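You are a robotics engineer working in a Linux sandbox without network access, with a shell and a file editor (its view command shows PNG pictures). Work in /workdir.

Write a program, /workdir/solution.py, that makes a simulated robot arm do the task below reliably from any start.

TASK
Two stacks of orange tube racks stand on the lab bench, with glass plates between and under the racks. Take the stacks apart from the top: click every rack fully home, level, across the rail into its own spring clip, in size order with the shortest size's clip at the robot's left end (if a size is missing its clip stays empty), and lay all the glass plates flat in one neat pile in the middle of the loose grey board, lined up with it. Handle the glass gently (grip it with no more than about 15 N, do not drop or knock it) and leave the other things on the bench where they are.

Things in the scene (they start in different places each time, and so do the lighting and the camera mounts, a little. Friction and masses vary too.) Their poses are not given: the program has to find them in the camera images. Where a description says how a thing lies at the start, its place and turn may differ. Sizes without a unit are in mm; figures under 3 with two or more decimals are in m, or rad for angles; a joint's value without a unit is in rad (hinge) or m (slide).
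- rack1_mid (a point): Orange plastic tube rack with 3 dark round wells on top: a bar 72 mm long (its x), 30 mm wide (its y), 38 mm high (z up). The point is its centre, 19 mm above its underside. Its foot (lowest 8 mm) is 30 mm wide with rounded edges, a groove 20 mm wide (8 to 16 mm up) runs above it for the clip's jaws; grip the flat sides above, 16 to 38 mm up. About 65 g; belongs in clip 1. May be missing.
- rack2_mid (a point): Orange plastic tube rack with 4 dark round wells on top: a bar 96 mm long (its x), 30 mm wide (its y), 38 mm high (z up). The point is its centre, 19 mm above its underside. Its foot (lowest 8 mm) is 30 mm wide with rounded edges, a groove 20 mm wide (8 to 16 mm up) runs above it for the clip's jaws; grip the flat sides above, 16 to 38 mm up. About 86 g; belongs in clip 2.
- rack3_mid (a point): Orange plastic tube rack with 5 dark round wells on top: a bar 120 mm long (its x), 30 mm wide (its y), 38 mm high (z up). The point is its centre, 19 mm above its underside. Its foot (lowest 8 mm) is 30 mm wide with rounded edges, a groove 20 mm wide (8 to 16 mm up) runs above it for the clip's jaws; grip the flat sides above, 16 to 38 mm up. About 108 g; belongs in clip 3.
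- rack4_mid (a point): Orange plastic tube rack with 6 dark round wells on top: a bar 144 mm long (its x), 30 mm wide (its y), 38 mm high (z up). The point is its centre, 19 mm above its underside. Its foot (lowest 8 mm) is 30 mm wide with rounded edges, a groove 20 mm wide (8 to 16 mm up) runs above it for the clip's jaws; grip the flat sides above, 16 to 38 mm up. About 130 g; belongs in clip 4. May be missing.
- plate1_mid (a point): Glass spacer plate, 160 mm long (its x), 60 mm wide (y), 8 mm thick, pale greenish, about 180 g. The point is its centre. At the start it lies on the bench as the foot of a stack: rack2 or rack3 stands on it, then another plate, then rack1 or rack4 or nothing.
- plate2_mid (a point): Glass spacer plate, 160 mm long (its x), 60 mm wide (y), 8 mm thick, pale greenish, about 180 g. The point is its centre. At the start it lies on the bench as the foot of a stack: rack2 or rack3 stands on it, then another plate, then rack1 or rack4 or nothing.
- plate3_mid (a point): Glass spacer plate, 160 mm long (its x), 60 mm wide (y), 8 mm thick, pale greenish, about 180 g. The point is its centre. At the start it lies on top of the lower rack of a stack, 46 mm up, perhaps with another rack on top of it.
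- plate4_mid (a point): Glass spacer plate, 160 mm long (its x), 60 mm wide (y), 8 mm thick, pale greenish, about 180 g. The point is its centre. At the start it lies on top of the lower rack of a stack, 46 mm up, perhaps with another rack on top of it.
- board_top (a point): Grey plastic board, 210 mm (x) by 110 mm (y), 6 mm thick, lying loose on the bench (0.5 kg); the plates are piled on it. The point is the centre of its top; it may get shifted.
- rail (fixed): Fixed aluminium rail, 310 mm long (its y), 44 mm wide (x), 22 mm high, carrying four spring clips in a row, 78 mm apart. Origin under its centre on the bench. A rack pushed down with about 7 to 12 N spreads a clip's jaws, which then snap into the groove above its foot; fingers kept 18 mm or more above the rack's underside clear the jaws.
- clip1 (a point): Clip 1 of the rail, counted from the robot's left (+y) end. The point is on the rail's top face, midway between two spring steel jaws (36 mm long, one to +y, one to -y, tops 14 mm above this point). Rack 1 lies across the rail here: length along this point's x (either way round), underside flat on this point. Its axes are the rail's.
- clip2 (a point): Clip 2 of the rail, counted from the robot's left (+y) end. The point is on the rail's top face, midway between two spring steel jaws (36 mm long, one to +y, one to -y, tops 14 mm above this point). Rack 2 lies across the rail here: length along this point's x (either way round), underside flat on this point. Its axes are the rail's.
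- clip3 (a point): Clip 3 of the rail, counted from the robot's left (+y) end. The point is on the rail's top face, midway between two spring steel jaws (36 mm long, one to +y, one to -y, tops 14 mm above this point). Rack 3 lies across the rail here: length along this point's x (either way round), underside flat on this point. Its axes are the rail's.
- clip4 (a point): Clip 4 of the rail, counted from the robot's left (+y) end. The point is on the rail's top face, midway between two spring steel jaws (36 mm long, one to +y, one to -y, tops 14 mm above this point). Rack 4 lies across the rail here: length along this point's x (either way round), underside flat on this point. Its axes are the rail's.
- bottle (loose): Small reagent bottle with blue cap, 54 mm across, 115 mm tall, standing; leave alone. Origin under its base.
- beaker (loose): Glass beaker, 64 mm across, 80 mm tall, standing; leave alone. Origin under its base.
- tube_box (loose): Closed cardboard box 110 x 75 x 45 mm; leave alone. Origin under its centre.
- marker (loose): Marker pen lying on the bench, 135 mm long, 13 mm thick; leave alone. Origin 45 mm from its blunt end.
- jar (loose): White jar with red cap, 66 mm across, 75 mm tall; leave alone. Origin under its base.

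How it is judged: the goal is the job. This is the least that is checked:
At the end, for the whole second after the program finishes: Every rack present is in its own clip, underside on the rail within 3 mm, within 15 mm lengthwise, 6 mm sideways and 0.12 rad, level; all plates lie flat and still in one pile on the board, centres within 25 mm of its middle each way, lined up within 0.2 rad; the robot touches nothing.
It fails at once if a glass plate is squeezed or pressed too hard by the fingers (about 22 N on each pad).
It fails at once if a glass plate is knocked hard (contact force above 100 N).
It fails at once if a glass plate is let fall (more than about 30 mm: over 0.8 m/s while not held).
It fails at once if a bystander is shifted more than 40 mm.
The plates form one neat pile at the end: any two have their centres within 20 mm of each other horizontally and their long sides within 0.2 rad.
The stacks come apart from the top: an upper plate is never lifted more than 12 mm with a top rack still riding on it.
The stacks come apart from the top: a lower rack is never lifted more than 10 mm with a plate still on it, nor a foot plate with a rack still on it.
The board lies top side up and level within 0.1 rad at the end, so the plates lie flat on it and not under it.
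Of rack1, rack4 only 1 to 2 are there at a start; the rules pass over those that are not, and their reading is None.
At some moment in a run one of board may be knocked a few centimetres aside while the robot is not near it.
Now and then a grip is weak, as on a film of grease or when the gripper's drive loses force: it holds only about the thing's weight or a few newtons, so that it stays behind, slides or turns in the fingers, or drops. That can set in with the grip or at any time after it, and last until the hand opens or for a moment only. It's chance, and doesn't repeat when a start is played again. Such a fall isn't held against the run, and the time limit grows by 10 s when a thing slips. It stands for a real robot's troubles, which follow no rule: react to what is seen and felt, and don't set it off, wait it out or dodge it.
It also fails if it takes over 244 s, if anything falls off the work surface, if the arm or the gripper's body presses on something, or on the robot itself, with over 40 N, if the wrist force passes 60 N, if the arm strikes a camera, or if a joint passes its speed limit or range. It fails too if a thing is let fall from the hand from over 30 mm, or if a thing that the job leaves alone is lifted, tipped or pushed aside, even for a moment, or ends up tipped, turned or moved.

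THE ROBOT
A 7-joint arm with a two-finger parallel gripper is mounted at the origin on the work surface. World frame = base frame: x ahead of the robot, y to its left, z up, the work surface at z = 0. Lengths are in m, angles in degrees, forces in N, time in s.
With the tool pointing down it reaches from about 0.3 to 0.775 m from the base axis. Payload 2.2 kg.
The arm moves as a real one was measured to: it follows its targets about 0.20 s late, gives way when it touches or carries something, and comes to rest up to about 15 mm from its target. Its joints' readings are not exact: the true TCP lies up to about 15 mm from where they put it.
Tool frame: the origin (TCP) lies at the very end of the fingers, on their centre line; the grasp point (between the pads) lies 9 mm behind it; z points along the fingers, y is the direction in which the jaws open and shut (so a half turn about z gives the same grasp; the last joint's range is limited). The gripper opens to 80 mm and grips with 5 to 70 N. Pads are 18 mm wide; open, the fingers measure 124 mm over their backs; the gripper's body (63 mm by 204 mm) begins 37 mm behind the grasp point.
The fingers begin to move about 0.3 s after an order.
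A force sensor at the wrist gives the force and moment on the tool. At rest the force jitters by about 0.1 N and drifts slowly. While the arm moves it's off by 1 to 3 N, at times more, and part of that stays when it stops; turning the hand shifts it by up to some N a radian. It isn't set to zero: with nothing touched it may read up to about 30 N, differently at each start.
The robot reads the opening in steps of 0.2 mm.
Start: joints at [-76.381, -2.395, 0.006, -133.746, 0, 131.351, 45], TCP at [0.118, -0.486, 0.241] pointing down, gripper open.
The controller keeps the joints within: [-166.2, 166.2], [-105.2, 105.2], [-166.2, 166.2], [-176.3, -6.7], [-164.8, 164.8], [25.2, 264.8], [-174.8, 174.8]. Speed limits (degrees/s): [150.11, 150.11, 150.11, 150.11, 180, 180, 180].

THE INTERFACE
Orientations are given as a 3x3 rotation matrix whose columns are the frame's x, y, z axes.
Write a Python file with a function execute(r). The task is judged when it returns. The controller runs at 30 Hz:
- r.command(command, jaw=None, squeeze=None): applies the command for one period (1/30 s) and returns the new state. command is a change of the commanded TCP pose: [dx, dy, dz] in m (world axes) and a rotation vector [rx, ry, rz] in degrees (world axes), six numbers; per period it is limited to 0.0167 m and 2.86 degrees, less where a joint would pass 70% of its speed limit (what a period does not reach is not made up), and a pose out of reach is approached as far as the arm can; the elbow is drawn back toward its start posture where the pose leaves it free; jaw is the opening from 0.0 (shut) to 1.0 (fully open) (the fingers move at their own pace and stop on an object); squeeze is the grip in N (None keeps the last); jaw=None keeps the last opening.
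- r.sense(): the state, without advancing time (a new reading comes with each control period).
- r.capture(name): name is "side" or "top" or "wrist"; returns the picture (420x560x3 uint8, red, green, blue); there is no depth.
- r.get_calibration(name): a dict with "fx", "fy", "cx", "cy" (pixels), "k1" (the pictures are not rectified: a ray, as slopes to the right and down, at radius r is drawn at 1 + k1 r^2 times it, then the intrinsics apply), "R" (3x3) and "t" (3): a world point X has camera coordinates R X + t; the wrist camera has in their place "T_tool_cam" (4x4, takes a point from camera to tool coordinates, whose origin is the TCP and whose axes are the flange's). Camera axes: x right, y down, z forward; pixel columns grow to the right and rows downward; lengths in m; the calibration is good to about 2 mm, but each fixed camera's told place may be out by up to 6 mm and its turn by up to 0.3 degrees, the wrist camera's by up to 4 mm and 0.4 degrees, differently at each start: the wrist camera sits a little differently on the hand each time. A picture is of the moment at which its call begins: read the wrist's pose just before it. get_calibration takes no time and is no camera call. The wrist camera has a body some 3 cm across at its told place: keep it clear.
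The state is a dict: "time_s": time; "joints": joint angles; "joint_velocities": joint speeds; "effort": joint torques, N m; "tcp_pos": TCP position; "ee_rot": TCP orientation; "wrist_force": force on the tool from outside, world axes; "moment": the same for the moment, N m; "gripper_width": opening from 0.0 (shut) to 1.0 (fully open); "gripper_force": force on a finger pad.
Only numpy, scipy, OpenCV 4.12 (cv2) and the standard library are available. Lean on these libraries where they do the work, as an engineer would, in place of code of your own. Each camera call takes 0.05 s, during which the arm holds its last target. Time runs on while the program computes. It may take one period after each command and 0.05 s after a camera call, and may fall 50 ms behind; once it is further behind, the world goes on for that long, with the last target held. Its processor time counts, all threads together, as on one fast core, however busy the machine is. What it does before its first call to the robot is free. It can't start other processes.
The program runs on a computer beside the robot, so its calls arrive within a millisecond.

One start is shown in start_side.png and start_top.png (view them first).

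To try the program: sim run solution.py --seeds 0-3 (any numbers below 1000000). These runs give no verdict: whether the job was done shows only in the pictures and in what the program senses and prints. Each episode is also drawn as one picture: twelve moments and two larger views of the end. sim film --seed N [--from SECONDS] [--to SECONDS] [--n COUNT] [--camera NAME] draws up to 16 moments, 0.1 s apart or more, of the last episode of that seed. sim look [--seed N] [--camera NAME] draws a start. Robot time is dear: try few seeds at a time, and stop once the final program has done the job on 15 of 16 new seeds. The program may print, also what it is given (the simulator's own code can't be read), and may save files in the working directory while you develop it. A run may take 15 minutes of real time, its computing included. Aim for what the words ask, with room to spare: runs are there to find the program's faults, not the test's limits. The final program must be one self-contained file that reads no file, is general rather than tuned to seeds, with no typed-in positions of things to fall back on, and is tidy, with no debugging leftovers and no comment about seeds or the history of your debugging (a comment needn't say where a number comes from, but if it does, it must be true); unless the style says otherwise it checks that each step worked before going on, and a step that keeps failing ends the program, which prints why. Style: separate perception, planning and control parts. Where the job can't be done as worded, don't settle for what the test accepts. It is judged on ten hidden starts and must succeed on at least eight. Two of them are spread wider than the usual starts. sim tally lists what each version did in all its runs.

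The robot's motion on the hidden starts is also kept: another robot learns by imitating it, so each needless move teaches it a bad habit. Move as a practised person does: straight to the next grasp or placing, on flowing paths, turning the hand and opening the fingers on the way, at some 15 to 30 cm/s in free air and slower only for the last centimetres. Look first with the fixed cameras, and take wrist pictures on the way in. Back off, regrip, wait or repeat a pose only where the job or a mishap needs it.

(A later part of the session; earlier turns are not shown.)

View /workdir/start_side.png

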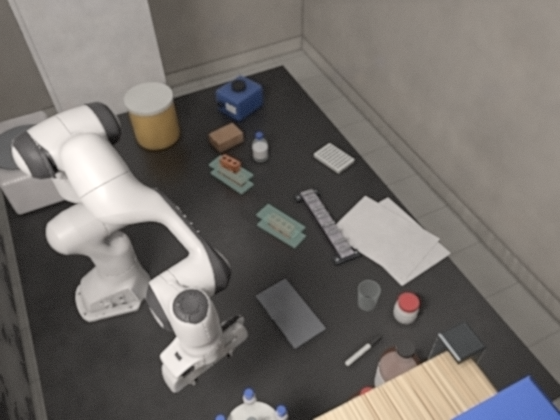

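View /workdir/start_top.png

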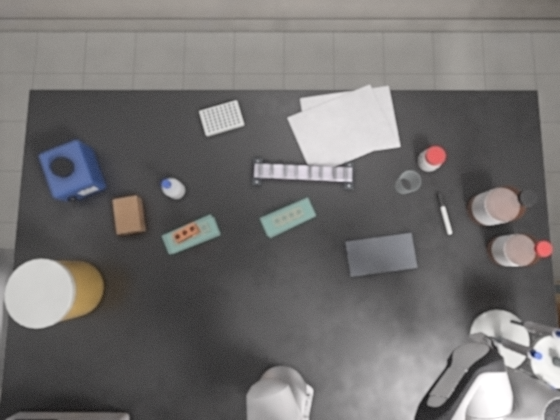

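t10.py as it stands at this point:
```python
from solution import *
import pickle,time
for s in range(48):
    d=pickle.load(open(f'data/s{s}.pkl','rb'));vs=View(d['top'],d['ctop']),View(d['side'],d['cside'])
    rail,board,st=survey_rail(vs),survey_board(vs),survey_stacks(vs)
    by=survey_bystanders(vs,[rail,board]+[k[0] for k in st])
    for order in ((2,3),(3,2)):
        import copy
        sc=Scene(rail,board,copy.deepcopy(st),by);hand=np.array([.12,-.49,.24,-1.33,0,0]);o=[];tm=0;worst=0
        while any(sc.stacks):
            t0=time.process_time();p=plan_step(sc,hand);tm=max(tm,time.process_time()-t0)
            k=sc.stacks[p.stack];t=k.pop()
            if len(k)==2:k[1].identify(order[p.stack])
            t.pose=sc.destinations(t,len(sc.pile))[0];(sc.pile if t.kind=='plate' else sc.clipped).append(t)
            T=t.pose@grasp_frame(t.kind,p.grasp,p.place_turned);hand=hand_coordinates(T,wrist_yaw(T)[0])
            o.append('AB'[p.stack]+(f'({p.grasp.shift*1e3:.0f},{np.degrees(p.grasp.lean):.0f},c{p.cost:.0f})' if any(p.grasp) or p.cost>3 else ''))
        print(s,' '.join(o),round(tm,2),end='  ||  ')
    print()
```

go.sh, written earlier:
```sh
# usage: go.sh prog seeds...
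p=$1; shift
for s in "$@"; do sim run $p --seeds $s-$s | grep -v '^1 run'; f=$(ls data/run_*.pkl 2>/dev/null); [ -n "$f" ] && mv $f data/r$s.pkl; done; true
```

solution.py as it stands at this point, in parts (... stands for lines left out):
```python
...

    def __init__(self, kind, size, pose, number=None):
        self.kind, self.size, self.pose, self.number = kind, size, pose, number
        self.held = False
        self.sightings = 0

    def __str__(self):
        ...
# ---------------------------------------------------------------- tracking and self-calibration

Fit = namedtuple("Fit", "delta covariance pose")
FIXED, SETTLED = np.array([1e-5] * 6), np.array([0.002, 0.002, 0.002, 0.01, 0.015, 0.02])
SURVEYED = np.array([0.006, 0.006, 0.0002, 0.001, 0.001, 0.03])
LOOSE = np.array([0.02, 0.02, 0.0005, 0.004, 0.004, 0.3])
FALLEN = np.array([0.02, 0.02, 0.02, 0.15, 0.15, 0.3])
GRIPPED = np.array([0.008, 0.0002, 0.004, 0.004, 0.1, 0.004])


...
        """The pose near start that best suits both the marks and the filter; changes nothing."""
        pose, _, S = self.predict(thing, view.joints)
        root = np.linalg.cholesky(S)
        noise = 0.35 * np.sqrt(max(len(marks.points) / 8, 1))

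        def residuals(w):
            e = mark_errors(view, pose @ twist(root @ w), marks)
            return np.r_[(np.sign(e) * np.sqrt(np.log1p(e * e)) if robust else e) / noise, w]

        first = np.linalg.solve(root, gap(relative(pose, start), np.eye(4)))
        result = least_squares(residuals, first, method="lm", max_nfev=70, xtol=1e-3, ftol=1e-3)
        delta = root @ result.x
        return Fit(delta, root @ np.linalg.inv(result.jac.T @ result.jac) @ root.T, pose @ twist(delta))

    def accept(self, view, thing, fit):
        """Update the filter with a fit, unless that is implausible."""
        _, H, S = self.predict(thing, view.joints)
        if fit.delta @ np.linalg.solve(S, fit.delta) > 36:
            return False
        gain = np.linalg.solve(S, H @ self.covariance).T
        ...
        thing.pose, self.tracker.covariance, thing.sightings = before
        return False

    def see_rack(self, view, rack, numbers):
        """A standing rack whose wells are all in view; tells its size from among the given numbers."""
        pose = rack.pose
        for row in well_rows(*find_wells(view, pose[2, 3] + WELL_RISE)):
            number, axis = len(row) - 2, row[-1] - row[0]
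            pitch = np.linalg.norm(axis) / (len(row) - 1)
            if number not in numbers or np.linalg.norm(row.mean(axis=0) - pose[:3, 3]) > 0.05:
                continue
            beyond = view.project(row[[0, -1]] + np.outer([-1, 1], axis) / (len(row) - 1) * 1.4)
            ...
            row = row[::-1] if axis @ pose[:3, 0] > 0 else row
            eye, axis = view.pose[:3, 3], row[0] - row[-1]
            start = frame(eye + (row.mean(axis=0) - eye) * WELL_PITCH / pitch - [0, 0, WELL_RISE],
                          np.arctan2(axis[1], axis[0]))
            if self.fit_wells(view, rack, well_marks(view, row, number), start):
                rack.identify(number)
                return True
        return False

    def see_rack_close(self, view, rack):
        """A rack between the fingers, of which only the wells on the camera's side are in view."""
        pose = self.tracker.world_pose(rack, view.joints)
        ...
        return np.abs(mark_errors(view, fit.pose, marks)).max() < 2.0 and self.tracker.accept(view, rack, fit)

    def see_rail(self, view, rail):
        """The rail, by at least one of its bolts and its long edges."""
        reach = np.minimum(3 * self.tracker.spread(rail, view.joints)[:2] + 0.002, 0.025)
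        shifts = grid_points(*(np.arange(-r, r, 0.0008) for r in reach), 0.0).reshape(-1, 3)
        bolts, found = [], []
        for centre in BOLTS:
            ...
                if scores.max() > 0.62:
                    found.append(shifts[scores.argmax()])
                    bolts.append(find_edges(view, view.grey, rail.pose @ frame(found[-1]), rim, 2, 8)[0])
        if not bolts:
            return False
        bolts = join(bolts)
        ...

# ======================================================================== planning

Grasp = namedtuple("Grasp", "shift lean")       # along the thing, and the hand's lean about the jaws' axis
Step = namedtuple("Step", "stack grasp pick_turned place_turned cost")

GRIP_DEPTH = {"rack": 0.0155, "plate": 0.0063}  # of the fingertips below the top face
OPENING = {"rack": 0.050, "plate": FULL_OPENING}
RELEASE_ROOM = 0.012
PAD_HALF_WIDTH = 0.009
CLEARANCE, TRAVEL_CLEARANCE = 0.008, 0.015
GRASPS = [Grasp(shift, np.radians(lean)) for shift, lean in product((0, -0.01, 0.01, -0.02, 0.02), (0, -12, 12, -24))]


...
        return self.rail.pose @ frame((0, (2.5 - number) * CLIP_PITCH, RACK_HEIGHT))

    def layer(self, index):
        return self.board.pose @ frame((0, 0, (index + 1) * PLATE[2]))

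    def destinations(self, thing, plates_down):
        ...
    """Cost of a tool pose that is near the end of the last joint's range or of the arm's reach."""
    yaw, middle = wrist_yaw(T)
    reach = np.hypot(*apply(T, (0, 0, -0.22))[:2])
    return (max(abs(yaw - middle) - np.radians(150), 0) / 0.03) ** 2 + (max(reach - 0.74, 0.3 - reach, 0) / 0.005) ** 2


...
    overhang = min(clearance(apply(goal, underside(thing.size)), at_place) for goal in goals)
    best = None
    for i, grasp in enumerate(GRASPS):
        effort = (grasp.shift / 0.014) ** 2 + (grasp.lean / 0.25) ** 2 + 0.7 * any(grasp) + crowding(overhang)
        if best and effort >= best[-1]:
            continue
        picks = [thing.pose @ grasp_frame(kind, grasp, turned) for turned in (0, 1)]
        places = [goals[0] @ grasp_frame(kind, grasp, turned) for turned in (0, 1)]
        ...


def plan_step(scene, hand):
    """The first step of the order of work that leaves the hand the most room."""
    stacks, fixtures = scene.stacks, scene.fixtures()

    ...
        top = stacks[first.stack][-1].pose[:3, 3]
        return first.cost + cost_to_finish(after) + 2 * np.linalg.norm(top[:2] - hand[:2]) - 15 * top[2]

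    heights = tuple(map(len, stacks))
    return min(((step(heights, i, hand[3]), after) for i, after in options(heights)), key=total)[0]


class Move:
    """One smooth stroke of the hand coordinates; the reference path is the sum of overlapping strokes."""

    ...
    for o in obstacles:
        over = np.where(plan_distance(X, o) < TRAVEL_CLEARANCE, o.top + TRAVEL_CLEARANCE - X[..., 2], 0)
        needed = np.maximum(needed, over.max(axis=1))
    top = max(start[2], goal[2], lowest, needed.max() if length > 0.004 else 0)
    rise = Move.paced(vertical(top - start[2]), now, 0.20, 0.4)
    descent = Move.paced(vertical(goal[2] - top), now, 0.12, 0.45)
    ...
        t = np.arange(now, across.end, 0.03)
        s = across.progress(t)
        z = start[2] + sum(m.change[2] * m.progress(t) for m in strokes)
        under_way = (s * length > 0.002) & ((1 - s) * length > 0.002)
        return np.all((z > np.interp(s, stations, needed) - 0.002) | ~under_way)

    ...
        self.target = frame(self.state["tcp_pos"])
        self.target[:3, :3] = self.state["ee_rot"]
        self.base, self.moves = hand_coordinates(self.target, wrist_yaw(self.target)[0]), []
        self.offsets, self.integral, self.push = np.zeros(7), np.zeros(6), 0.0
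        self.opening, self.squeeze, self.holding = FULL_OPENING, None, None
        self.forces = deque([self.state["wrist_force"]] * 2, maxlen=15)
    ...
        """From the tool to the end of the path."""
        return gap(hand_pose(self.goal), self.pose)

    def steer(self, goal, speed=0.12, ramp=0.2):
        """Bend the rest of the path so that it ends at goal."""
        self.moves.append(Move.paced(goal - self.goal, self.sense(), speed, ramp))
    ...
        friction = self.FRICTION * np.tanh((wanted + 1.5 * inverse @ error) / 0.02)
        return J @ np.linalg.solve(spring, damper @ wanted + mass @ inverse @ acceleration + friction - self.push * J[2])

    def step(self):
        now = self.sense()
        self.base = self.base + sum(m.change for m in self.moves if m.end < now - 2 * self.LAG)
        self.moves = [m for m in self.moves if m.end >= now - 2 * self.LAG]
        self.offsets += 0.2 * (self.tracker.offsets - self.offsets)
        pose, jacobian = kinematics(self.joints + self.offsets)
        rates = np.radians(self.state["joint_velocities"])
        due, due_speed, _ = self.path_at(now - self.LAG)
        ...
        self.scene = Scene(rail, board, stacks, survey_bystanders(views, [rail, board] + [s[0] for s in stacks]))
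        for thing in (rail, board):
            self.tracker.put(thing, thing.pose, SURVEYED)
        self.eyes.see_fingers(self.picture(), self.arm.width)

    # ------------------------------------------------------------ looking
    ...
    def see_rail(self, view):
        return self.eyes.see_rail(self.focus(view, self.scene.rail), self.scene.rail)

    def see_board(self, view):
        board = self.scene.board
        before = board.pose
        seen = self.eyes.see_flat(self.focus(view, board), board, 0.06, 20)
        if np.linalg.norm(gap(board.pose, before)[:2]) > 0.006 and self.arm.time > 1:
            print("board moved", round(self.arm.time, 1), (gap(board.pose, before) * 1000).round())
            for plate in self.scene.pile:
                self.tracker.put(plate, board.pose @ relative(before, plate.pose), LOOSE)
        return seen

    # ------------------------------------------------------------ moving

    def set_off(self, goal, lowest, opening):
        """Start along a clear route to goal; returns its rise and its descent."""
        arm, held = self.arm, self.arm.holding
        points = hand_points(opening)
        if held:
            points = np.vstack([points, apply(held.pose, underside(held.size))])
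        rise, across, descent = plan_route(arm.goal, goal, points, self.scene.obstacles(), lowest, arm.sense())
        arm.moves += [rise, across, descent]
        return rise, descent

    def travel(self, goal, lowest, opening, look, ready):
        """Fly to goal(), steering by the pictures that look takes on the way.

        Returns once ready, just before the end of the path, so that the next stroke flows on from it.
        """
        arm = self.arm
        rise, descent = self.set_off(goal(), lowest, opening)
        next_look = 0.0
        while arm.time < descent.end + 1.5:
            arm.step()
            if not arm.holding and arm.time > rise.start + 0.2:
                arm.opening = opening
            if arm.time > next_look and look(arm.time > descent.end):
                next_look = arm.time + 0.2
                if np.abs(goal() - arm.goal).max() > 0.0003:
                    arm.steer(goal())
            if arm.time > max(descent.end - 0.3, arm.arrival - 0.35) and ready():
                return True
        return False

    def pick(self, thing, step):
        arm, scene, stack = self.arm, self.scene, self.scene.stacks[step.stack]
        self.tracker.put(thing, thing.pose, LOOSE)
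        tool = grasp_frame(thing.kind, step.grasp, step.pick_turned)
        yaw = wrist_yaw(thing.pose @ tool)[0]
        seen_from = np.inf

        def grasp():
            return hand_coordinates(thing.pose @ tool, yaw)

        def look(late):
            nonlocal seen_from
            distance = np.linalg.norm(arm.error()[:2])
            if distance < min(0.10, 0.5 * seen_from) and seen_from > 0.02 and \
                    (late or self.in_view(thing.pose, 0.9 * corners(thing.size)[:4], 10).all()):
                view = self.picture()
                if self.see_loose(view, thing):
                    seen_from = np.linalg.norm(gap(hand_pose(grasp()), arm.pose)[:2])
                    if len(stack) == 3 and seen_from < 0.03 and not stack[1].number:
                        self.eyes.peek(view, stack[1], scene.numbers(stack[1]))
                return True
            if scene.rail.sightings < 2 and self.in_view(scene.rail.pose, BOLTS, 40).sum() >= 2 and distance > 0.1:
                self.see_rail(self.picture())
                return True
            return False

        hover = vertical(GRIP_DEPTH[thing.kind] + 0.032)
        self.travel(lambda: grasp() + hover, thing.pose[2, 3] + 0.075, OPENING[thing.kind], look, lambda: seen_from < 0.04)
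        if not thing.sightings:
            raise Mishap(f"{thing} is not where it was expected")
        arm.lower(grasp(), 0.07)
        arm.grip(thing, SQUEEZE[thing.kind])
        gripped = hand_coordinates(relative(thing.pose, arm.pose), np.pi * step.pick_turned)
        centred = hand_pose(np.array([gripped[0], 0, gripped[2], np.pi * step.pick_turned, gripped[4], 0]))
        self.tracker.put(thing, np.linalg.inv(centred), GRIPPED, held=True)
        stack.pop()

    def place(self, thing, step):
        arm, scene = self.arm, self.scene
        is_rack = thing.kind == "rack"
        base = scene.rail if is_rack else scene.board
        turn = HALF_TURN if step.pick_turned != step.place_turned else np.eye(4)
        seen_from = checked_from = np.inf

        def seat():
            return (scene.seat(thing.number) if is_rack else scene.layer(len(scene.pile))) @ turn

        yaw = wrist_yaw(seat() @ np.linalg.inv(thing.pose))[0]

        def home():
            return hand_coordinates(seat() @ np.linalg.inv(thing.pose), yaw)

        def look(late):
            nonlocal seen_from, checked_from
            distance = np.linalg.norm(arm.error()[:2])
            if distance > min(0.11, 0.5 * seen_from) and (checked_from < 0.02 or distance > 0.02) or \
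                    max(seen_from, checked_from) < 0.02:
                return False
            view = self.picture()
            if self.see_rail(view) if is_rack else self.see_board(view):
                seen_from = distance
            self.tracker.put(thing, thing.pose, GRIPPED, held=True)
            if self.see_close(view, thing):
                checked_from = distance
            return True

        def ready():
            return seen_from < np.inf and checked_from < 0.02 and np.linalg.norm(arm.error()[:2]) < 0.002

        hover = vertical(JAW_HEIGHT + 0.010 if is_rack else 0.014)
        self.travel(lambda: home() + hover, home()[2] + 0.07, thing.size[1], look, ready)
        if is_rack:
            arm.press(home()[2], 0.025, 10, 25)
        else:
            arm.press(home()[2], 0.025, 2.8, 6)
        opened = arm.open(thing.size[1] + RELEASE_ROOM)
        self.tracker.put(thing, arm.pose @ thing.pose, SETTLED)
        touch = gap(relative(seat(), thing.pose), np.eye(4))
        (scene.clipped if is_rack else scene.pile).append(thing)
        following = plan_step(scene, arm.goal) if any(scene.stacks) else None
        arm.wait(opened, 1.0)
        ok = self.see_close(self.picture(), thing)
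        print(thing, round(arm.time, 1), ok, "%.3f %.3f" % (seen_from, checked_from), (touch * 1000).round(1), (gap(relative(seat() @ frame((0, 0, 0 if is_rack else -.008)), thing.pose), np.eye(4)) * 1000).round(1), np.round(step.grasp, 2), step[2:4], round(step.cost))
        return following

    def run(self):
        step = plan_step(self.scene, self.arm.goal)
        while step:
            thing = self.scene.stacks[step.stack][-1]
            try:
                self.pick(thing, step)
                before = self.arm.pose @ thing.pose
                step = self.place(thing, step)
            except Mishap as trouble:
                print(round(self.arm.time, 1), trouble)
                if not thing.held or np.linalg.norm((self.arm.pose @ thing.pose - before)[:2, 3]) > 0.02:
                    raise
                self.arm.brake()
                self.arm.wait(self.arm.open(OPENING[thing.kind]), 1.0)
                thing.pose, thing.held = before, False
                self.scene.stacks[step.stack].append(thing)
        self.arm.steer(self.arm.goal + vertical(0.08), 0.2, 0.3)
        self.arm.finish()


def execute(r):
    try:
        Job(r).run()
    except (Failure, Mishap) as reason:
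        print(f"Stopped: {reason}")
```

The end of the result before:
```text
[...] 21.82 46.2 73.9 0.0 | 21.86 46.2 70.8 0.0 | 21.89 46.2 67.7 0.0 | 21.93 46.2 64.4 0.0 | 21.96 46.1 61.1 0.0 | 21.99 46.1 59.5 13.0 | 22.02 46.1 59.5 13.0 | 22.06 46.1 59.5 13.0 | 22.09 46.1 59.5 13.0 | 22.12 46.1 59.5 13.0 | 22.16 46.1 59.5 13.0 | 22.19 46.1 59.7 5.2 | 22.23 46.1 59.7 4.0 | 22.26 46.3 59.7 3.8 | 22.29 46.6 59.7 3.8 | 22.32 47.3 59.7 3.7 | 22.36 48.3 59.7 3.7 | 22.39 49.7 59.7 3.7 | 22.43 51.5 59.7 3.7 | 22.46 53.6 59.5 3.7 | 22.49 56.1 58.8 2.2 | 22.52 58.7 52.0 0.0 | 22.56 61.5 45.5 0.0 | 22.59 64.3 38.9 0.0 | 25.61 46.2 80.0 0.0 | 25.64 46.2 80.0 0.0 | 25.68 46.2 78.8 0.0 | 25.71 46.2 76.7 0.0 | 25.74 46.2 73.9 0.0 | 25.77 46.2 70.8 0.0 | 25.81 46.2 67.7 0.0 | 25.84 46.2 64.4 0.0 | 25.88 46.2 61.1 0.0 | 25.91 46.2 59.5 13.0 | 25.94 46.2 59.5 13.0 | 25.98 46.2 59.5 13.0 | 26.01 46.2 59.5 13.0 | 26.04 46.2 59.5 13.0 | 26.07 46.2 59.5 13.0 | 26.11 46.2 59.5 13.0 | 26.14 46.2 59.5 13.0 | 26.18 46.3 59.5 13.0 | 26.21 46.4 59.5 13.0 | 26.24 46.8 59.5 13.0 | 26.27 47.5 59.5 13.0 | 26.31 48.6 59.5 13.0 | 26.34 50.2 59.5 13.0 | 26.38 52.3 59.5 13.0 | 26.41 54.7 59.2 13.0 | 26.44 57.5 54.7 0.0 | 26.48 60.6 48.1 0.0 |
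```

```bash
cd /workdir; python3 - <<'E'
p='/workdir/src/b_percep.py';s=open(p).read()
s=s.replace('''        def residuals(w):
            e = mark_errors''','''        first = np.linalg.solve(root, gap(relative(pose, start), np.eye(4)))

        def residuals(change):
            w = first + change
            e = mark_errors''')
s=s.replace('''        first = np.linalg.solve(root, gap(relative(pose, start), np.eye(4)))
        result = least_squares(residuals, first, method="lm", max_nfev=70, xtol=1e-3, ftol=1e-3)
        delta = root @ result.x
''','''        result = least_squares(residuals, np.zeros(6), method="lm", max_nfev=100, xtol=1e-3, ftol=1e-4)
        delta = root @ (first + result.x)
''')
s=s.replace("        noise = 0.35 * np.sqrt(max(len(marks.points) / 8, 1))\n\n","        noise = 0.45 * np.sqrt(max(len(marks.points) / 8, 1))\n")
s=s.replace("FIXED, SETTLED = np.array([1e-5] * 6), np.array([0.002, 0.002, 0.002, 0.01, 0.015, 0.02])","SETTLED = np.array([0.0028, 0.002, 0.005, 0.005, 0.03, 0.02])")
s=s.replace("FALLEN = np.array([0.02, 0.02, 0.02, 0.15, 0.15, 0.3])","FALLEN = np.array([0.02, 0.02, 0.01, 0.1, 0.1, 0.3])")
s=s.replace("GRIPPED = np.array([0.008, 0.0002, 0.004, 0.004, 0.1, 0.004])","GRIPPED = np.array([0.008, 0.0003, 0.004, 0.006, 0.1, 0.006])")
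s=s.replace('''    def see_rack(self, view, rack, numbers):
        """A standing rack whose wells are all in view; tells its size from among the given numbers."""''','''    def see_rack(self, view, rack, numbers, span=0.05):
        """A standing rack whose wells are all in view; tells its size from among the given numbers."""''')
s=s.replace("pose[:3, 3]) > 0.05:","pose[:3, 3]) > span:")
s=s.replace('''                          np.arctan2(axis[1], axis[0]))
            if self.fit_wells(view, rack, well_marks(view, row, number), start):
''','''                          np.arctan2(axis[1], axis[0]))
            if start[2, 3] < RACK_HEIGHT - 0.008:
                continue
            if span > 0.1:
                self.tracker.put(rack, start, FALLEN * [1, 1, 1, 0.01, 1, 1])
            if self.fit_wells(view, rack, well_marks(view, row, number), start):
''')
s=s.replace('''        """The rail, by at least one of its bolts and its long edges."""
        reach = np.minimum(3 * self.tracker.spread(rail, view.joints)[:2] + 0.002, 0.025)
''','''        """The rail, by its long edges and its bolts; these may be hidden once it is well known."""
        reach = np.minimum(3 * self.tracker.spread(rail, view.joints)[:2] + 0.002, 0.025)
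''')
a=s.index("        if not bolts:");b=s.index("    def peek(")
s=s[:a]+'''        pose = rail.pose
        if bolts:
            pose = self.tracker.fit(view, rail, join(bolts), pose @ frame(np.mean(found, axis=0)), robust=False).pose
        elif reach.max() > 0.006:
            return False
        c = corners(RAIL)
        edges = join([segment(c[0], c[1], 0.006), segment(c[2], c[3], 0.006)])
        for pixels in (4, 2):
            sides, in_view = find_edges(view, view.grey, pose, edges, pixels, 10)
            fit = self.tracker.fit(view, rail, join(bolts + [sides]), pose)
            pose = fit.pose
        good = (np.abs(mark_errors(view, pose, sides)) < 1.2).sum() > max(0.4 * in_view, 6)
        good = good and all(np.median(np.abs(mark_errors(view, pose, bolt))) < 1.5 for bolt in bolts)
        return good and self.tracker.accept(view, rail, fit)

    def see_fallen_plate(self, view, plate, spot, others):
        """A plate lying flat or aslant anywhere around a spot, and not one of the other plates."""
        def search(guess, span, turns, res):
            return search_outline([(view, view.green)], guess, PLATE, span, turns, res, 4, weakest=0.3)

        flat = sorted((search(frame((*spot, z)), 0.12, fan(90, 5), 0.004) for z in np.arange(0.008, 0.08, 0.012)),
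                      key=lambda found: -found[0])
        for _, guess in flat[:3]:
            slants = product((-0.008, 0, 0.008), (-0.2, 0, 0.2), (-0.3, -0.15, 0, 0.15, 0.3))
            _, start = max((search(guess @ twist([0, 0, dz, roll, pitch, 0]), 0.02, fan(8, 4), 0.003)
                            for dz, roll, pitch in slants), key=lambda found: found[0])
            self.tracker.put(plate, start, FALLEN)
            fit = self.fit_outline(view, plate, view.green, 1.5, start, (10, 6, 3, 2))
            if fit and not any(np.all(np.abs(gap(fit.pose, t.pose)[:3]) < (0.01, 0.01, 0.004)) for t in others):
                return self.tracker.accept(view, plate, fit)
        return False

'''+s[b:]
s=s.replace("        if fit.delta @ np.linalg.solve(S, fit.delta) > 36:","        if fit.delta @ np.linalg.solve(S, fit.delta) > 40:")
s=s.replace("        self.held = False\n        self.sightings = 0","        self.held, self.sightings, self.mishaps = False, 0, 0")
open(p,'w').write(s)

p='/workdir/src/d_ctrl.py';s=open(p).read()
s=s.replace("        self.offsets += 0.2 * (self.tracker.offsets - self.offsets)\n","        self.recalibrate()\n")
s=s.replace('''    def step(self):
''','''    def recalibrate(self):
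        """Take over the tracker's joint offsets without a jolt: the path shifts along, then eases back."""
        if self.offsets is not self.tracker.offsets:
            before = hand_coordinates(kinematics(self.joints + self.offsets)[0], 0)
            jump = hand_coordinates(self.pose, before[3]) - before
            self.offsets, self.base = self.tracker.offsets, self.base + jump
            self.moves.append(Move.paced(-jump, self.time, 0.06, 0.15))

    def step(self):
''')
s=s.replace("self.offsets, self.integral, self.push = np.zeros(7),","self.offsets, self.integral, self.push = tracker.offsets,")
s=s.replace("def steer(self, goal, speed=0.12, ramp=0.2):","def steer(self, goal, speed=0.1, ramp=0.17):")
open(p,'w').write(s)

p='/workdir/src/c_plan.py';s=open(p).read()
s=s.replace('"plate": 0.0063','"plate": 0.0060')
s=s.replace("GRASPS = [Grasp(shift, np.radians(lean)) for shift, lean in product((0, -0.01, 0.01, -0.02, 0.02), (0, -12, 12, -24))]",
"GRASPS = sorted((Grasp(shift / 1000, np.radians(lean)) for shift, lean in\n                 product((0, -10, 10, -20, 20, -30, 30), (0, -12, 12, -24, 24)) if shift * lean >= 0),\n                key=lambda grasp: grasp.effort)")
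s=s.replace('''Grasp = namedtuple("Grasp", "shift lean")       # along the thing, and the hand's lean about the jaws' axis
''','''class Grasp(namedtuple("Grasp", "shift lean")):
    """How far off a thing's middle it is gripped, and how the hand leans about the jaws' axis."""

    @property
    def effort(self):
        return abs(self.shift / 0.015) ** 3 + (self.lean / 0.25) ** 2 + 0.7 * any(self)


''')
s=s.replace("effort = (grasp.shift / 0.014) ** 2 + (grasp.lean / 0.25) ** 2 + 0.7 * any(grasp) + crowding(overhang)","effort = grasp.effort + crowding(overhang)")
s=s.replace("        if best and effort >= best[-1]:\n            continue","        if best and effort >= best[-1]:\n            break")
s=s.replace("np.radians(150)","np.radians(157)")
s=s.replace('''        return self.board.pose @ frame((0, 0, (index + 1) * PLATE[2]))''','''        """The place of a plate in the pile."""
        return self.board.pose @ frame((0, 0, (index + 1) * PLATE[2]))''')
s=s.replace('''    heights = tuple(map(len, stacks))
    return min(((step(heights, i, hand[3]), after) for i, after in options(heights)), key=total)[0]''','''    heights = tuple(map(len, stacks))
    upset = [i for i, _ in options(heights) if stacks[i][-1].mishaps]
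    if upset:
        return step(heights, upset[-1], hand[3])
    return min(((step(heights, i, hand[3]), after) for i, after in options(heights)), key=total)[0]''')
s=s.replace('''"""The first step of the order of work that leaves the hand the most room."""''','''"""The first step of the order of work that leaves the hand the most room; a mishap is put right first."""''')
s=s.replace("    top = max(start[2], goal[2], lowest, needed.max() if length > 0.004 else 0)","    top = max(start[2], goal[2], lowest, needed.max() if length > 0.005 else 0)")
s=s.replace("(s * length > 0.002) & ((1 - s) * length > 0.002)","(s * length > 0.0025) & ((1 - s) * length > 0.0025)")
open(p,'w').write(s)

p='/workdir/src/e_task.py';s=open(p).read()
a=s.index("    def see_board(");
s=s[:a]+'''    def see_board(self, view):
        """The board, wherever it may have been knocked; the pile rides on it."""
        board, pile = self.scene.board, self.scene.pile
        before = board.pose
        seen = self.eyes.see_flat(self.focus(view, board), board, 0.06, 20)
        if pile and np.linalg.norm(gap(board.pose, before)[:2]) > 0.005:
            print(f"{self.arm.time:.1f} s: the board has been shifted")
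            for plate in pile:
                self.tracker.put(plate, board.pose @ relative(before, plate.pose), SETTLED)
        return seen

    # ------------------------------------------------------------ moving

    def set_off(self, goal, lowest, opening):
        """Start along a clear route to goal; returns its rise and its descent."""
        arm, held = self.arm, self.arm.holding
        points = hand_points(opening)
        if held:
            points = np.vstack([points, apply(held.pose, underside(held.size))])
        rise, across, descent = plan_route(arm.goal, goal, points, self.scene.obstacles(), lowest, arm.sense())
        arm.moves += [rise, across, descent]
        return rise, descent

    def travel(self, goal, lowest, opening, watch, ready):
        """Fly to goal(), steering by the pictures that watch takes on the way.

        Returns once ready, just before the end of the path, so that the next stroke flows on from it.
        """
        arm = self.arm
        rise, descent = self.set_off(goal(), lowest, opening)
        start, next_look = arm.pose[:3, 3], 0.0
        while arm.time < descent.end + 1.0:
            arm.step()
            if not arm.holding and arm.time > rise.start + 0.2:
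                arm.opening = opening
            if arm.holding and arm.grip_is_weak and np.linalg.norm(arm.pose[:3, 3] - start) < 0.004:
                raise Mishap(f"the grip on {arm.holding} is weak")
            if arm.time > next_look and watch(arm.time > descent.end):
                next_look = arm.time + 0.2
                if np.abs(goal() - arm.goal).max() > 0.0003:
                    arm.steer(goal())
            if arm.time > max(descent.end - 0.3, arm.arrival - 0.3) and ready():
                return

    # ------------------------------------------------------------ the steps

    def approach(self, thing, stack, grasp):
        """Bring the open hand above a thing, measuring it on the way in."""
        arm, scene = self.arm, self.scene
        self.tracker.put(thing, thing.pose, FALLEN * [1, 1, 0.3, 0.1, 0.3, 1] if thing.mishaps else LOOSE)
        seen_from = np.inf

        def watch(late):
            nonlocal seen_from
            distance = np.linalg.norm(arm.error()[:2])
            if distance < min(0.10, 0.5 * seen_from) and seen_from > 0.02 and \\
                    (late or self.in_view(thing.pose, 0.9 * corners(thing.size)[:4], 10).all()):
                view = self.picture()
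                if self.see_loose(view, thing):
                    seen_from = np.linalg.norm(gap(hand_pose(grasp()), arm.pose)[:2])
                    if len(stack) == 3 and seen_from < 0.04 and not stack[1].number:
                        self.eyes.peek(view, stack[1], scene.numbers(stack[1]))
                return True
            if scene.rail.sightings < 2 and distance > 0.1 and self.in_view(scene.rail.pose, BOLTS, 40).sum() >= 2:
                self.see_rail(self.picture())
                return True
            return False

        hover = vertical(GRIP_DEPTH[thing.kind] + 0.032)
        self.travel(lambda: grasp() + hover, thing.pose[2, 3] + 0.075, OPENING[thing.kind], watch, lambda: seen_from < 0.04)
        if not thing.sightings:
            raise Mishap(f"{thing} is not where it was expected")

    def pick(self, thing, step):
        arm, stack = self.arm, self.scene.stacks[step.stack]
        tool = grasp_frame(thing.kind, step.grasp, step.pick_turned)
        yaw = wrist_yaw(thing.pose @ tool)[0]

        def grasp():
            return hand_coordinates(thing.pose @ tool, yaw)

        between_fingers = np.all(np.abs(grasp() - arm.goal) < (0.006, 0.006, 0.016, 0.1, 0.2, 0.1))
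        if not (thing.sightings and between_fingers):
            self.approach(thing, stack, grasp)
        arm.lower(grasp(), 0.07)
        arm.grip(thing, SQUEEZE[thing.kind])
        self.taken_from = (stack, thing.pose, arm.goal)
        along, _, depth, _, lean, _ = hand_coordinates(relative(thing.pose, arm.pose), 0)
        centred = hand_pose(np.array([along, 0, depth, np.pi * step.pick_turned, lean, 0]))
        self.tracker.put(thing, np.linalg.inv(centred), GRIPPED, held=True)
        stack.pop()

    def place(self, thing, step):
        """Carry the held thing to its place and press it home."""
        arm, scene = self.arm, self.scene
        is_rack = thing.kind == "rack"
        turn = HALF_TURN if step.pick_turned != step.place_turned else np.eye(4)
        seen_from = checked_from = np.inf

        def seat():
            return scene.destinations(thing, len(scene.pile))[0] @ turn

        def home():
            return hand_coordinates(seat() @ np.linalg.inv(thing.pose), yaw)

        def watch(late):
            nonlocal seen_from, checked_from
            distance = np.linalg.norm(arm.error()[:2])
            last = distance < 0.015 and abs(arm.error()[2]) < 0.035
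            if not (distance < min(0.11, 0.5 * seen_from) and seen_from > 0.03 or last and checked_from > 0.015):
                return False
            view = self.picture()
            if self.see_rail(view) if is_rack else self.see_board(view):
                seen_from = distance
            self.tracker.put(thing, thing.pose, GRIPPED, held=True)
            if self.see_close(view, thing):
                checked_from = distance if last else np.inf
            return True

        def located():
            return self.tracker.spread(scene.rail, arm.joints)[:2].max() < 0.0012 if is_rack else seen_from < np.inf

        def ready():
            return located() and checked_from < np.inf and np.linalg.norm(arm.error()[:2]) < 0.0025

        yaw = wrist_yaw(seat() @ np.linalg.inv(thing.pose))[0]
        hover = vertical(JAW_HEIGHT + 0.010 if is_rack else 0.014)
        far = np.linalg.norm((home() - arm.goal)[:2]) > 0.02
        self.travel(lambda: home() + hover, home()[2] + 0.07 * far, thing.size[1], watch, ready)
        print("   ", located(), "%.3f %.3f" % (seen_from, checked_from), np.round(step.grasp, 2), step[2:4], round(step.cost))  #DEV
        if not located():
            self.look_around(lambda view: self.see_rail(view) if is_rack else self.see_board(view),
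                             (scene.rail if is_rack else scene.board).pose[:2, 3], f"the place of {thing}")
            self.travel(lambda: home() + hover, 0, thing.size[1], watch, ready)
        arm.press(home()[2], 0.025, *PRESS[thing.kind])
        return seat()

    def release(self, thing, seat):
        """Let go and check that the thing is in its place; returns the next step."""
        arm, scene = self.arm, self.scene
        opened = arm.open(thing.size[1] + RELEASE_ROOM)
        self.tracker.put(thing, arm.pose @ thing.pose, SETTLED)
        touch = gap(relative(seat, thing.pose), np.eye(4))  #DEV
        done = scene.clipped if thing.kind == "rack" else scene.pile
        done.append(thing)
        following = plan_step(scene, arm.goal)
        arm.wait(opened, 1.0)
        seen = self.see_close(self.picture(), thing)
        if not seen:
            self.tracker.put(thing, thing.pose, 3 * SETTLED)
            seen = self.look_around(lambda view: self.see_loose(view, thing), thing.pose[:2, 3])
        off = gap(relative(seat, thing.pose), np.eye(4))
        print(thing, round(arm.time, 1), seen, (touch * 1000).round(1), (off * 1000).round(1))  #DEV
        if not seen or np.any(np.abs(off) > TOLERANCE[thing.kind]):
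            done.pop()
            scene.stacks.append([thing])
            raise Mishap(f"{thing} is not properly in its place")
        thing.mishaps = 0
        return following

    # ------------------------------------------------------------ mishaps

    def look_around(self, see, spot, needed=None):
        """Look at a spot from above, from several sides, until see succeeds."""
        arm = self.arm
        for offset in ((0, 0), (-0.06, 0.05), (-0.06, -0.05), (0.05, 0)):
            goal = np.r_[spot, 0.17, arm.goal[3], 0, 0]
            goal[:2] += apply(frame((0, 0, 0), goal[3]), (*offset, 0))[:2]
            goal[:2] *= np.clip(np.hypot(*goal[:2]), 0.33, 0.72) / np.hypot(*goal[:2])
            goal[3] = wrist_yaw(hand_pose(goal))[1] + np.clip(goal[3] - wrist_yaw(hand_pose(goal))[1], -2.6, 2.6)
            self.set_off(goal, 0, FULL_OPENING)
            arm.finish()
            if see(self.picture()):
                return True
        if needed:
            raise Failure(f"{needed} cannot be seen")
        return False

    def find(self, thing, spot):
        """Search around a spot for a thing that has gone astray, and put it back on the list of work."""
        scene = self.scene
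        for stack in scene.stacks:
            if thing in stack:
                stack.remove(thing)
        plates = [t for t in scene.things() if t.kind == "plate"]
        fingers = [apply(self.arm.pose, solid) for solid in finger_solids(FULL_OPENING)]

        def see(view):
            fingers = [apply(self.arm.pose, solid) for solid in finger_solids(self.arm.width)]
            if thing.kind == "rack":
                view.hide(fingers)
                self.tracker.put(thing, frame((*spot, RACK_HEIGHT)), FALLEN)
                return self.eyes.see_rack(view, thing, scene.numbers(thing), span=0.25)
            for glass in ([apply(t.pose, corners(PLATE)) for t in plates], []):
                view.hide(fingers, glass)
                if self.eyes.see_fallen_plate(view, thing, spot, plates):
                    return True
            return False

        self.look_around(see, spot, str(thing))
        scene.stacks.append([thing])
        print("found", thing, thing.pose[:3, 3].round(3), round(tilt_of(thing.pose), 2))  #DEV

    def recover(self, thing):
        """Get from a mishap back to an open hand and a known place for the thing."""
        arm = self.arm
        arm.brake()
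        if not thing.held:
            arm.wait(arm.open(OPENING[thing.kind]), 1.0)
            if not thing.sightings:
                self.find(thing, thing.pose[:2, 3])
            elif thing.mishaps > 1:
                thing.sightings = 0
            return
        stack, pose, hand = self.taken_from
        spot = arm.goal[:2]
        still_held, arm.holding = arm.width > thing.size[1] - 0.002, None
        if still_held:
            arm.steer(hand, 0.05)
        opened = arm.open(OPENING[thing.kind])
        arm.wait(opened, 1.0)
        if np.linalg.norm(spot - hand[:2]) > 0.03:
            thing.held = False
            self.find(thing, spot)
            return
        stack.append(thing)
        self.tracker.put(thing, pose, SETTLED)
        if still_held:
            self.see_close(self.picture(), thing)

    # ------------------------------------------------------------ the whole job

    def check_pile(self):
        """Rise clear and make sure that the pile stands in the middle of the board."""
        arm, scene = self.arm, self.scene
        arm.steer(arm.goal + vertical(0.08), 0.2, 0.35)
        arm.finish()
        view, top = self.picture(), scene.pile[-1]
        self.tracker.put(top, top.pose, LOOSE)
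        if not (self.see_board(view) and self.see_loose(view, top)):
            raise Failure("the finished pile could not be checked")
        off = gap(relative(scene.layer(len(scene.pile) - 1), top.pose), np.eye(4))
        print("pile", (off * 1000).round(1))  #DEV
        if np.abs(off[:2]).max() > 0.015:
            raise Failure("the pile is off the middle of the board")

    def run(self):
        step = plan_step(self.scene, self.arm.goal)
        while step:
            thing = self.scene.stacks[step.stack][-1]
            try:
                self.pick(thing, step)
                step = self.release(thing, self.place(thing, step))
            except Mishap as trouble:
                print(f"{self.arm.time:.1f} s: {trouble}")
                thing.mishaps += 1
                if thing.mishaps == TRIES:
                    raise Failure(f"{thing} failed {TRIES} times; last, {trouble}") from None
                self.recover(thing)
                step = plan_step(self.scene, self.arm.goal)
        self.check_pile()


def execute(r):
    try:
        job = Job(r)
        job.run()
        print(f"Done after {job.arm.time:.0f} s.")
    except Failure as reason:
        print(f"Stopped: {reason}.")
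'''
s=s.replace('''TRIES = 5
''','''PRESS = {"rack": (10, 25), "plate": (2.8, 6)}   # enough at the right height, and the most anywhere
TOLERANCE = {"rack": (0.008, 0.003, 0.0025, 0.06, 0.04, 0.05), "plate": (0.008, 0.008, 0.004, 0.06, 0.05, 0.08)}
TRIES = 6
''')
s=s.replace("        self.eyes.see_fingers(self.picture(), self.arm.width)","        self.taken_from = None\n        self.eyes.see_fingers(self.picture(), self.arm.width)")
s=s.replace("        fingers = [apply(self.arm.pose, solid) for solid in finger_solids(FULL_OPENING)]\n","")
open(p,'w').write(s)
p='/workdir/src/c_plan.py';s=open(p).read()
s=s.replace("    upset = [","    if not any(heights):\n        return None\n    upset = [")
open(p,'w').write(s)
E
cat > mk.sh <<'E'
cat src/a_head.py src/b_percep.py src/c_plan.py src/d_ctrl.py src/e_task.py > full.py; grep -v '#DEV$' full.py > solution.py; cat full.py src/z_dev.py > dev.py
E
cat > src/touch.py <<'E'
_cp = Job.check_pile
def _touch(self):
    _cp(self); a = self.arm
    g = a.goal; g[:2] = self.taken_from[1][:2, 3]; g[2] = .015; g[4:] = 0
    self.set_off(g, .1, .08); a.finish(); a.wait(lambda: False, .5); a.press(0.0, .012, 3, 3); print('touch z', a.pose[2, 3] * 1000); a.steer(g); a.finish()
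Job.check_pile = _touch
E
sh mk.sh; cat dev.py src/touch.py > dev2.py; sh go.sh dev2.py 1 2; python3 t10.py | grep -E 'c[0-9]{2}'
```

```text
seed 1: ran (69.83 s, 0.97 s of it while the program computed)
  peaks (forces smoothed over 0.04 s; joint_speed as a share of its limit): {'wrist_N': 17.31, 'joint_speed': 0.49}
  printed:
        True 0.001 0.001 [0. 0.] (0, 0) 1
    rack 1 8.9 True [ 0.3 -0.4  1.1 -1.2  0.   0.9] [ 0.2 -0.4  1.7 -1.2  1.5 -3.3]
        True 0.008 0.008 [0. 0.] (0, 0) 1
    rack 4 16.5 True [ 0.3 -0.7  1.7 -3.  -0.8  1.9] [ 0.2 -0.6  1.7 -3.  -5.2 -0.9]
        True 0.002 0.002 [0. 0.] (0, 0) 1
    plate 24.7 True [-0.7 -0.1  3.9  0.9  1.2 -1.7] [  0.1   0.1   0.1   1.6 -11.8   2.5]
        True 0.004 0.004 [0. 0.] (0, 0) 1
    rack 3 31.4 True [ 0.6 -0.2  1.6 -0.6 -0.9  0.3] [ 0.2 -0.2  2.  -0.6 -2.1 -1.4]
    37.2 s: the board has been shifted
        True 0.003 0.003 [0. 0.] (0, 0) 1
    plate 39.0 True [ 0.4  0.7  1.7  5.2  0.2 -1.4] [ 0.7  1.2  0.2  5.2 -3.1  3.9]
    44.4 s: the board has been shifted
        True 0.002 0.002 [-0.02 -0.42] (0, 0) 6
    plate 46.0 True [-0.4  0.8  0.7  0.9  1.8  2.5] [-1.6  1.   3.1  1.3 -6.5  0.1]
        True 0.008 0.008 [0. 0.] (0, 0) 1
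    rack 2 54.1 True [ 0.4 -0.4  1.1 -0.8 -0.8  0.2] [ 0.2 -0.4  1.6 -0.8 -2.4  1.8]
    59.7 s: the board has been shifted
        True 0.002 0.002 [0. 0.] (0, 0) 1
    plate 61.6 True [0.  0.  0.4 2.2 0.6 1.3] [ 0.2 -0.   0.1  2.2 -3.1 -0.4]
    pile [ 0.6  0.4  0.4  3.1 -6.6  1.9]
    touch z 2.2616102854209617
    Done after 68 s.
seed 1 drawn, picture: /workdir/pics/film_56_1.png
seed 2: ran (80.17 s, 0.88 s of it while the program computed)
  peaks (forces smoothed over 0.04 s; joint_speed as a share of its limit): {'wrist_N': 19.25, 'joint_speed': 0.46}
  printed:
        True 0.008 0.008 [0. 0.] (0, 0) 0
    rack 1 7.9 True [ 0.1  0.  -0.2  1.2 -0.5  0.8] [-0.2 -0.1 -0.3  1.2 -3.8  1.8]
        True 0.004 0.004 [0. 0.] (0, 0) 0
    rack 4 15.3 True [ 0.2 -0.2 -0.8 -1.7 -0.6  1.5] [ 1.1 -0.3 -0.4 -1.7 11.5 -0.1]
        True 0.005 0.005 [0. 0.] (0, 0) 1
    plate 23.9 True [-0.  -0.   1.1 -0.6 -0.2  0.5] [-1.1 -0.1 -0.  -0.2  7.9  2. ]
        True 0.007 0.007 [0. 0.] (1, 1) 1
    rack 2 31.2 True [ 0.3 -0.1  0.4  0.6 -0.5 -1.2] [ 0.4 -0.   0.9  0.6 -0.2  0.4]
        True 0.001 0.001 [0. 0.] (1, 0) 1
    plate 39.9 True [ 0.2  0.1  0.9  0.3  0.6 -0.1] [-0.2  0.1 -0.   0.2  0.4  0.4]
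        True 0.007 0.007 [0. 0.] (1, 1) 1
    rack 3 48.5 True [ 0.4 -0.2  0.  -0.7 -1.2 -2.6] [ 0.3 -0.1  0.7 -0.6  8.9 -1.7]
    53.8 s: the board has been shifted
        True 0.001 0.001 [0. 0.] (1, 0) 1
    plate 55.8 True [ 0.3  0.3  1.2  1.3  0.5 -0.2] [-0.3  0.1  1.   1.3 -2.6  2. ]
    61.3 s: plate slipped out of the fingers
    found plate [ 0.652 -0.258  0.008] 0.0
        True 0.002 0.002 [0. 0.] (1, 0) 0
    plate 71.3 True [ 0.6 -0.1  0.7  1.9  0.1 -1.1] [-0.5 -0.2  0.4  1.8 -2.5 -0. ]
    pile [   -0.2     0.1     0.1    -8.3    -3.6 -3140.6]
    touch z 3.004843421036324
    Done after 78 s.
seed 2 drawn, picture: /workdir/pics/film_57_2.png
1 A B A A B A B B 0.11  ||  1 A B A A B A(-30,-24,c12) B B 0.1  ||  
6 B B A A B(10,12,c16) B(30,12,c57) A 0.14  ||  6 B B A A B(10,12,c17) B(-30,-12,c57) A 0.14  ||  
31 B B A B B A(-10,-12,c6) A(-30,0,c10) 0.11  ||  31 B B A B B A(-10,-12,c6) A(-30,0,c10) 0.11  ||  
33 B A B A A B B 0.09  ||  33 B A B A A(-20,-24,c29) B B 0.09  ||  
42 A(20,0,c7) B B A B A B A(10,0,c11) 0.11  ||  42 A(20,0,c7) B B A B B A A(-10,0,c11) 0.11  ||
```

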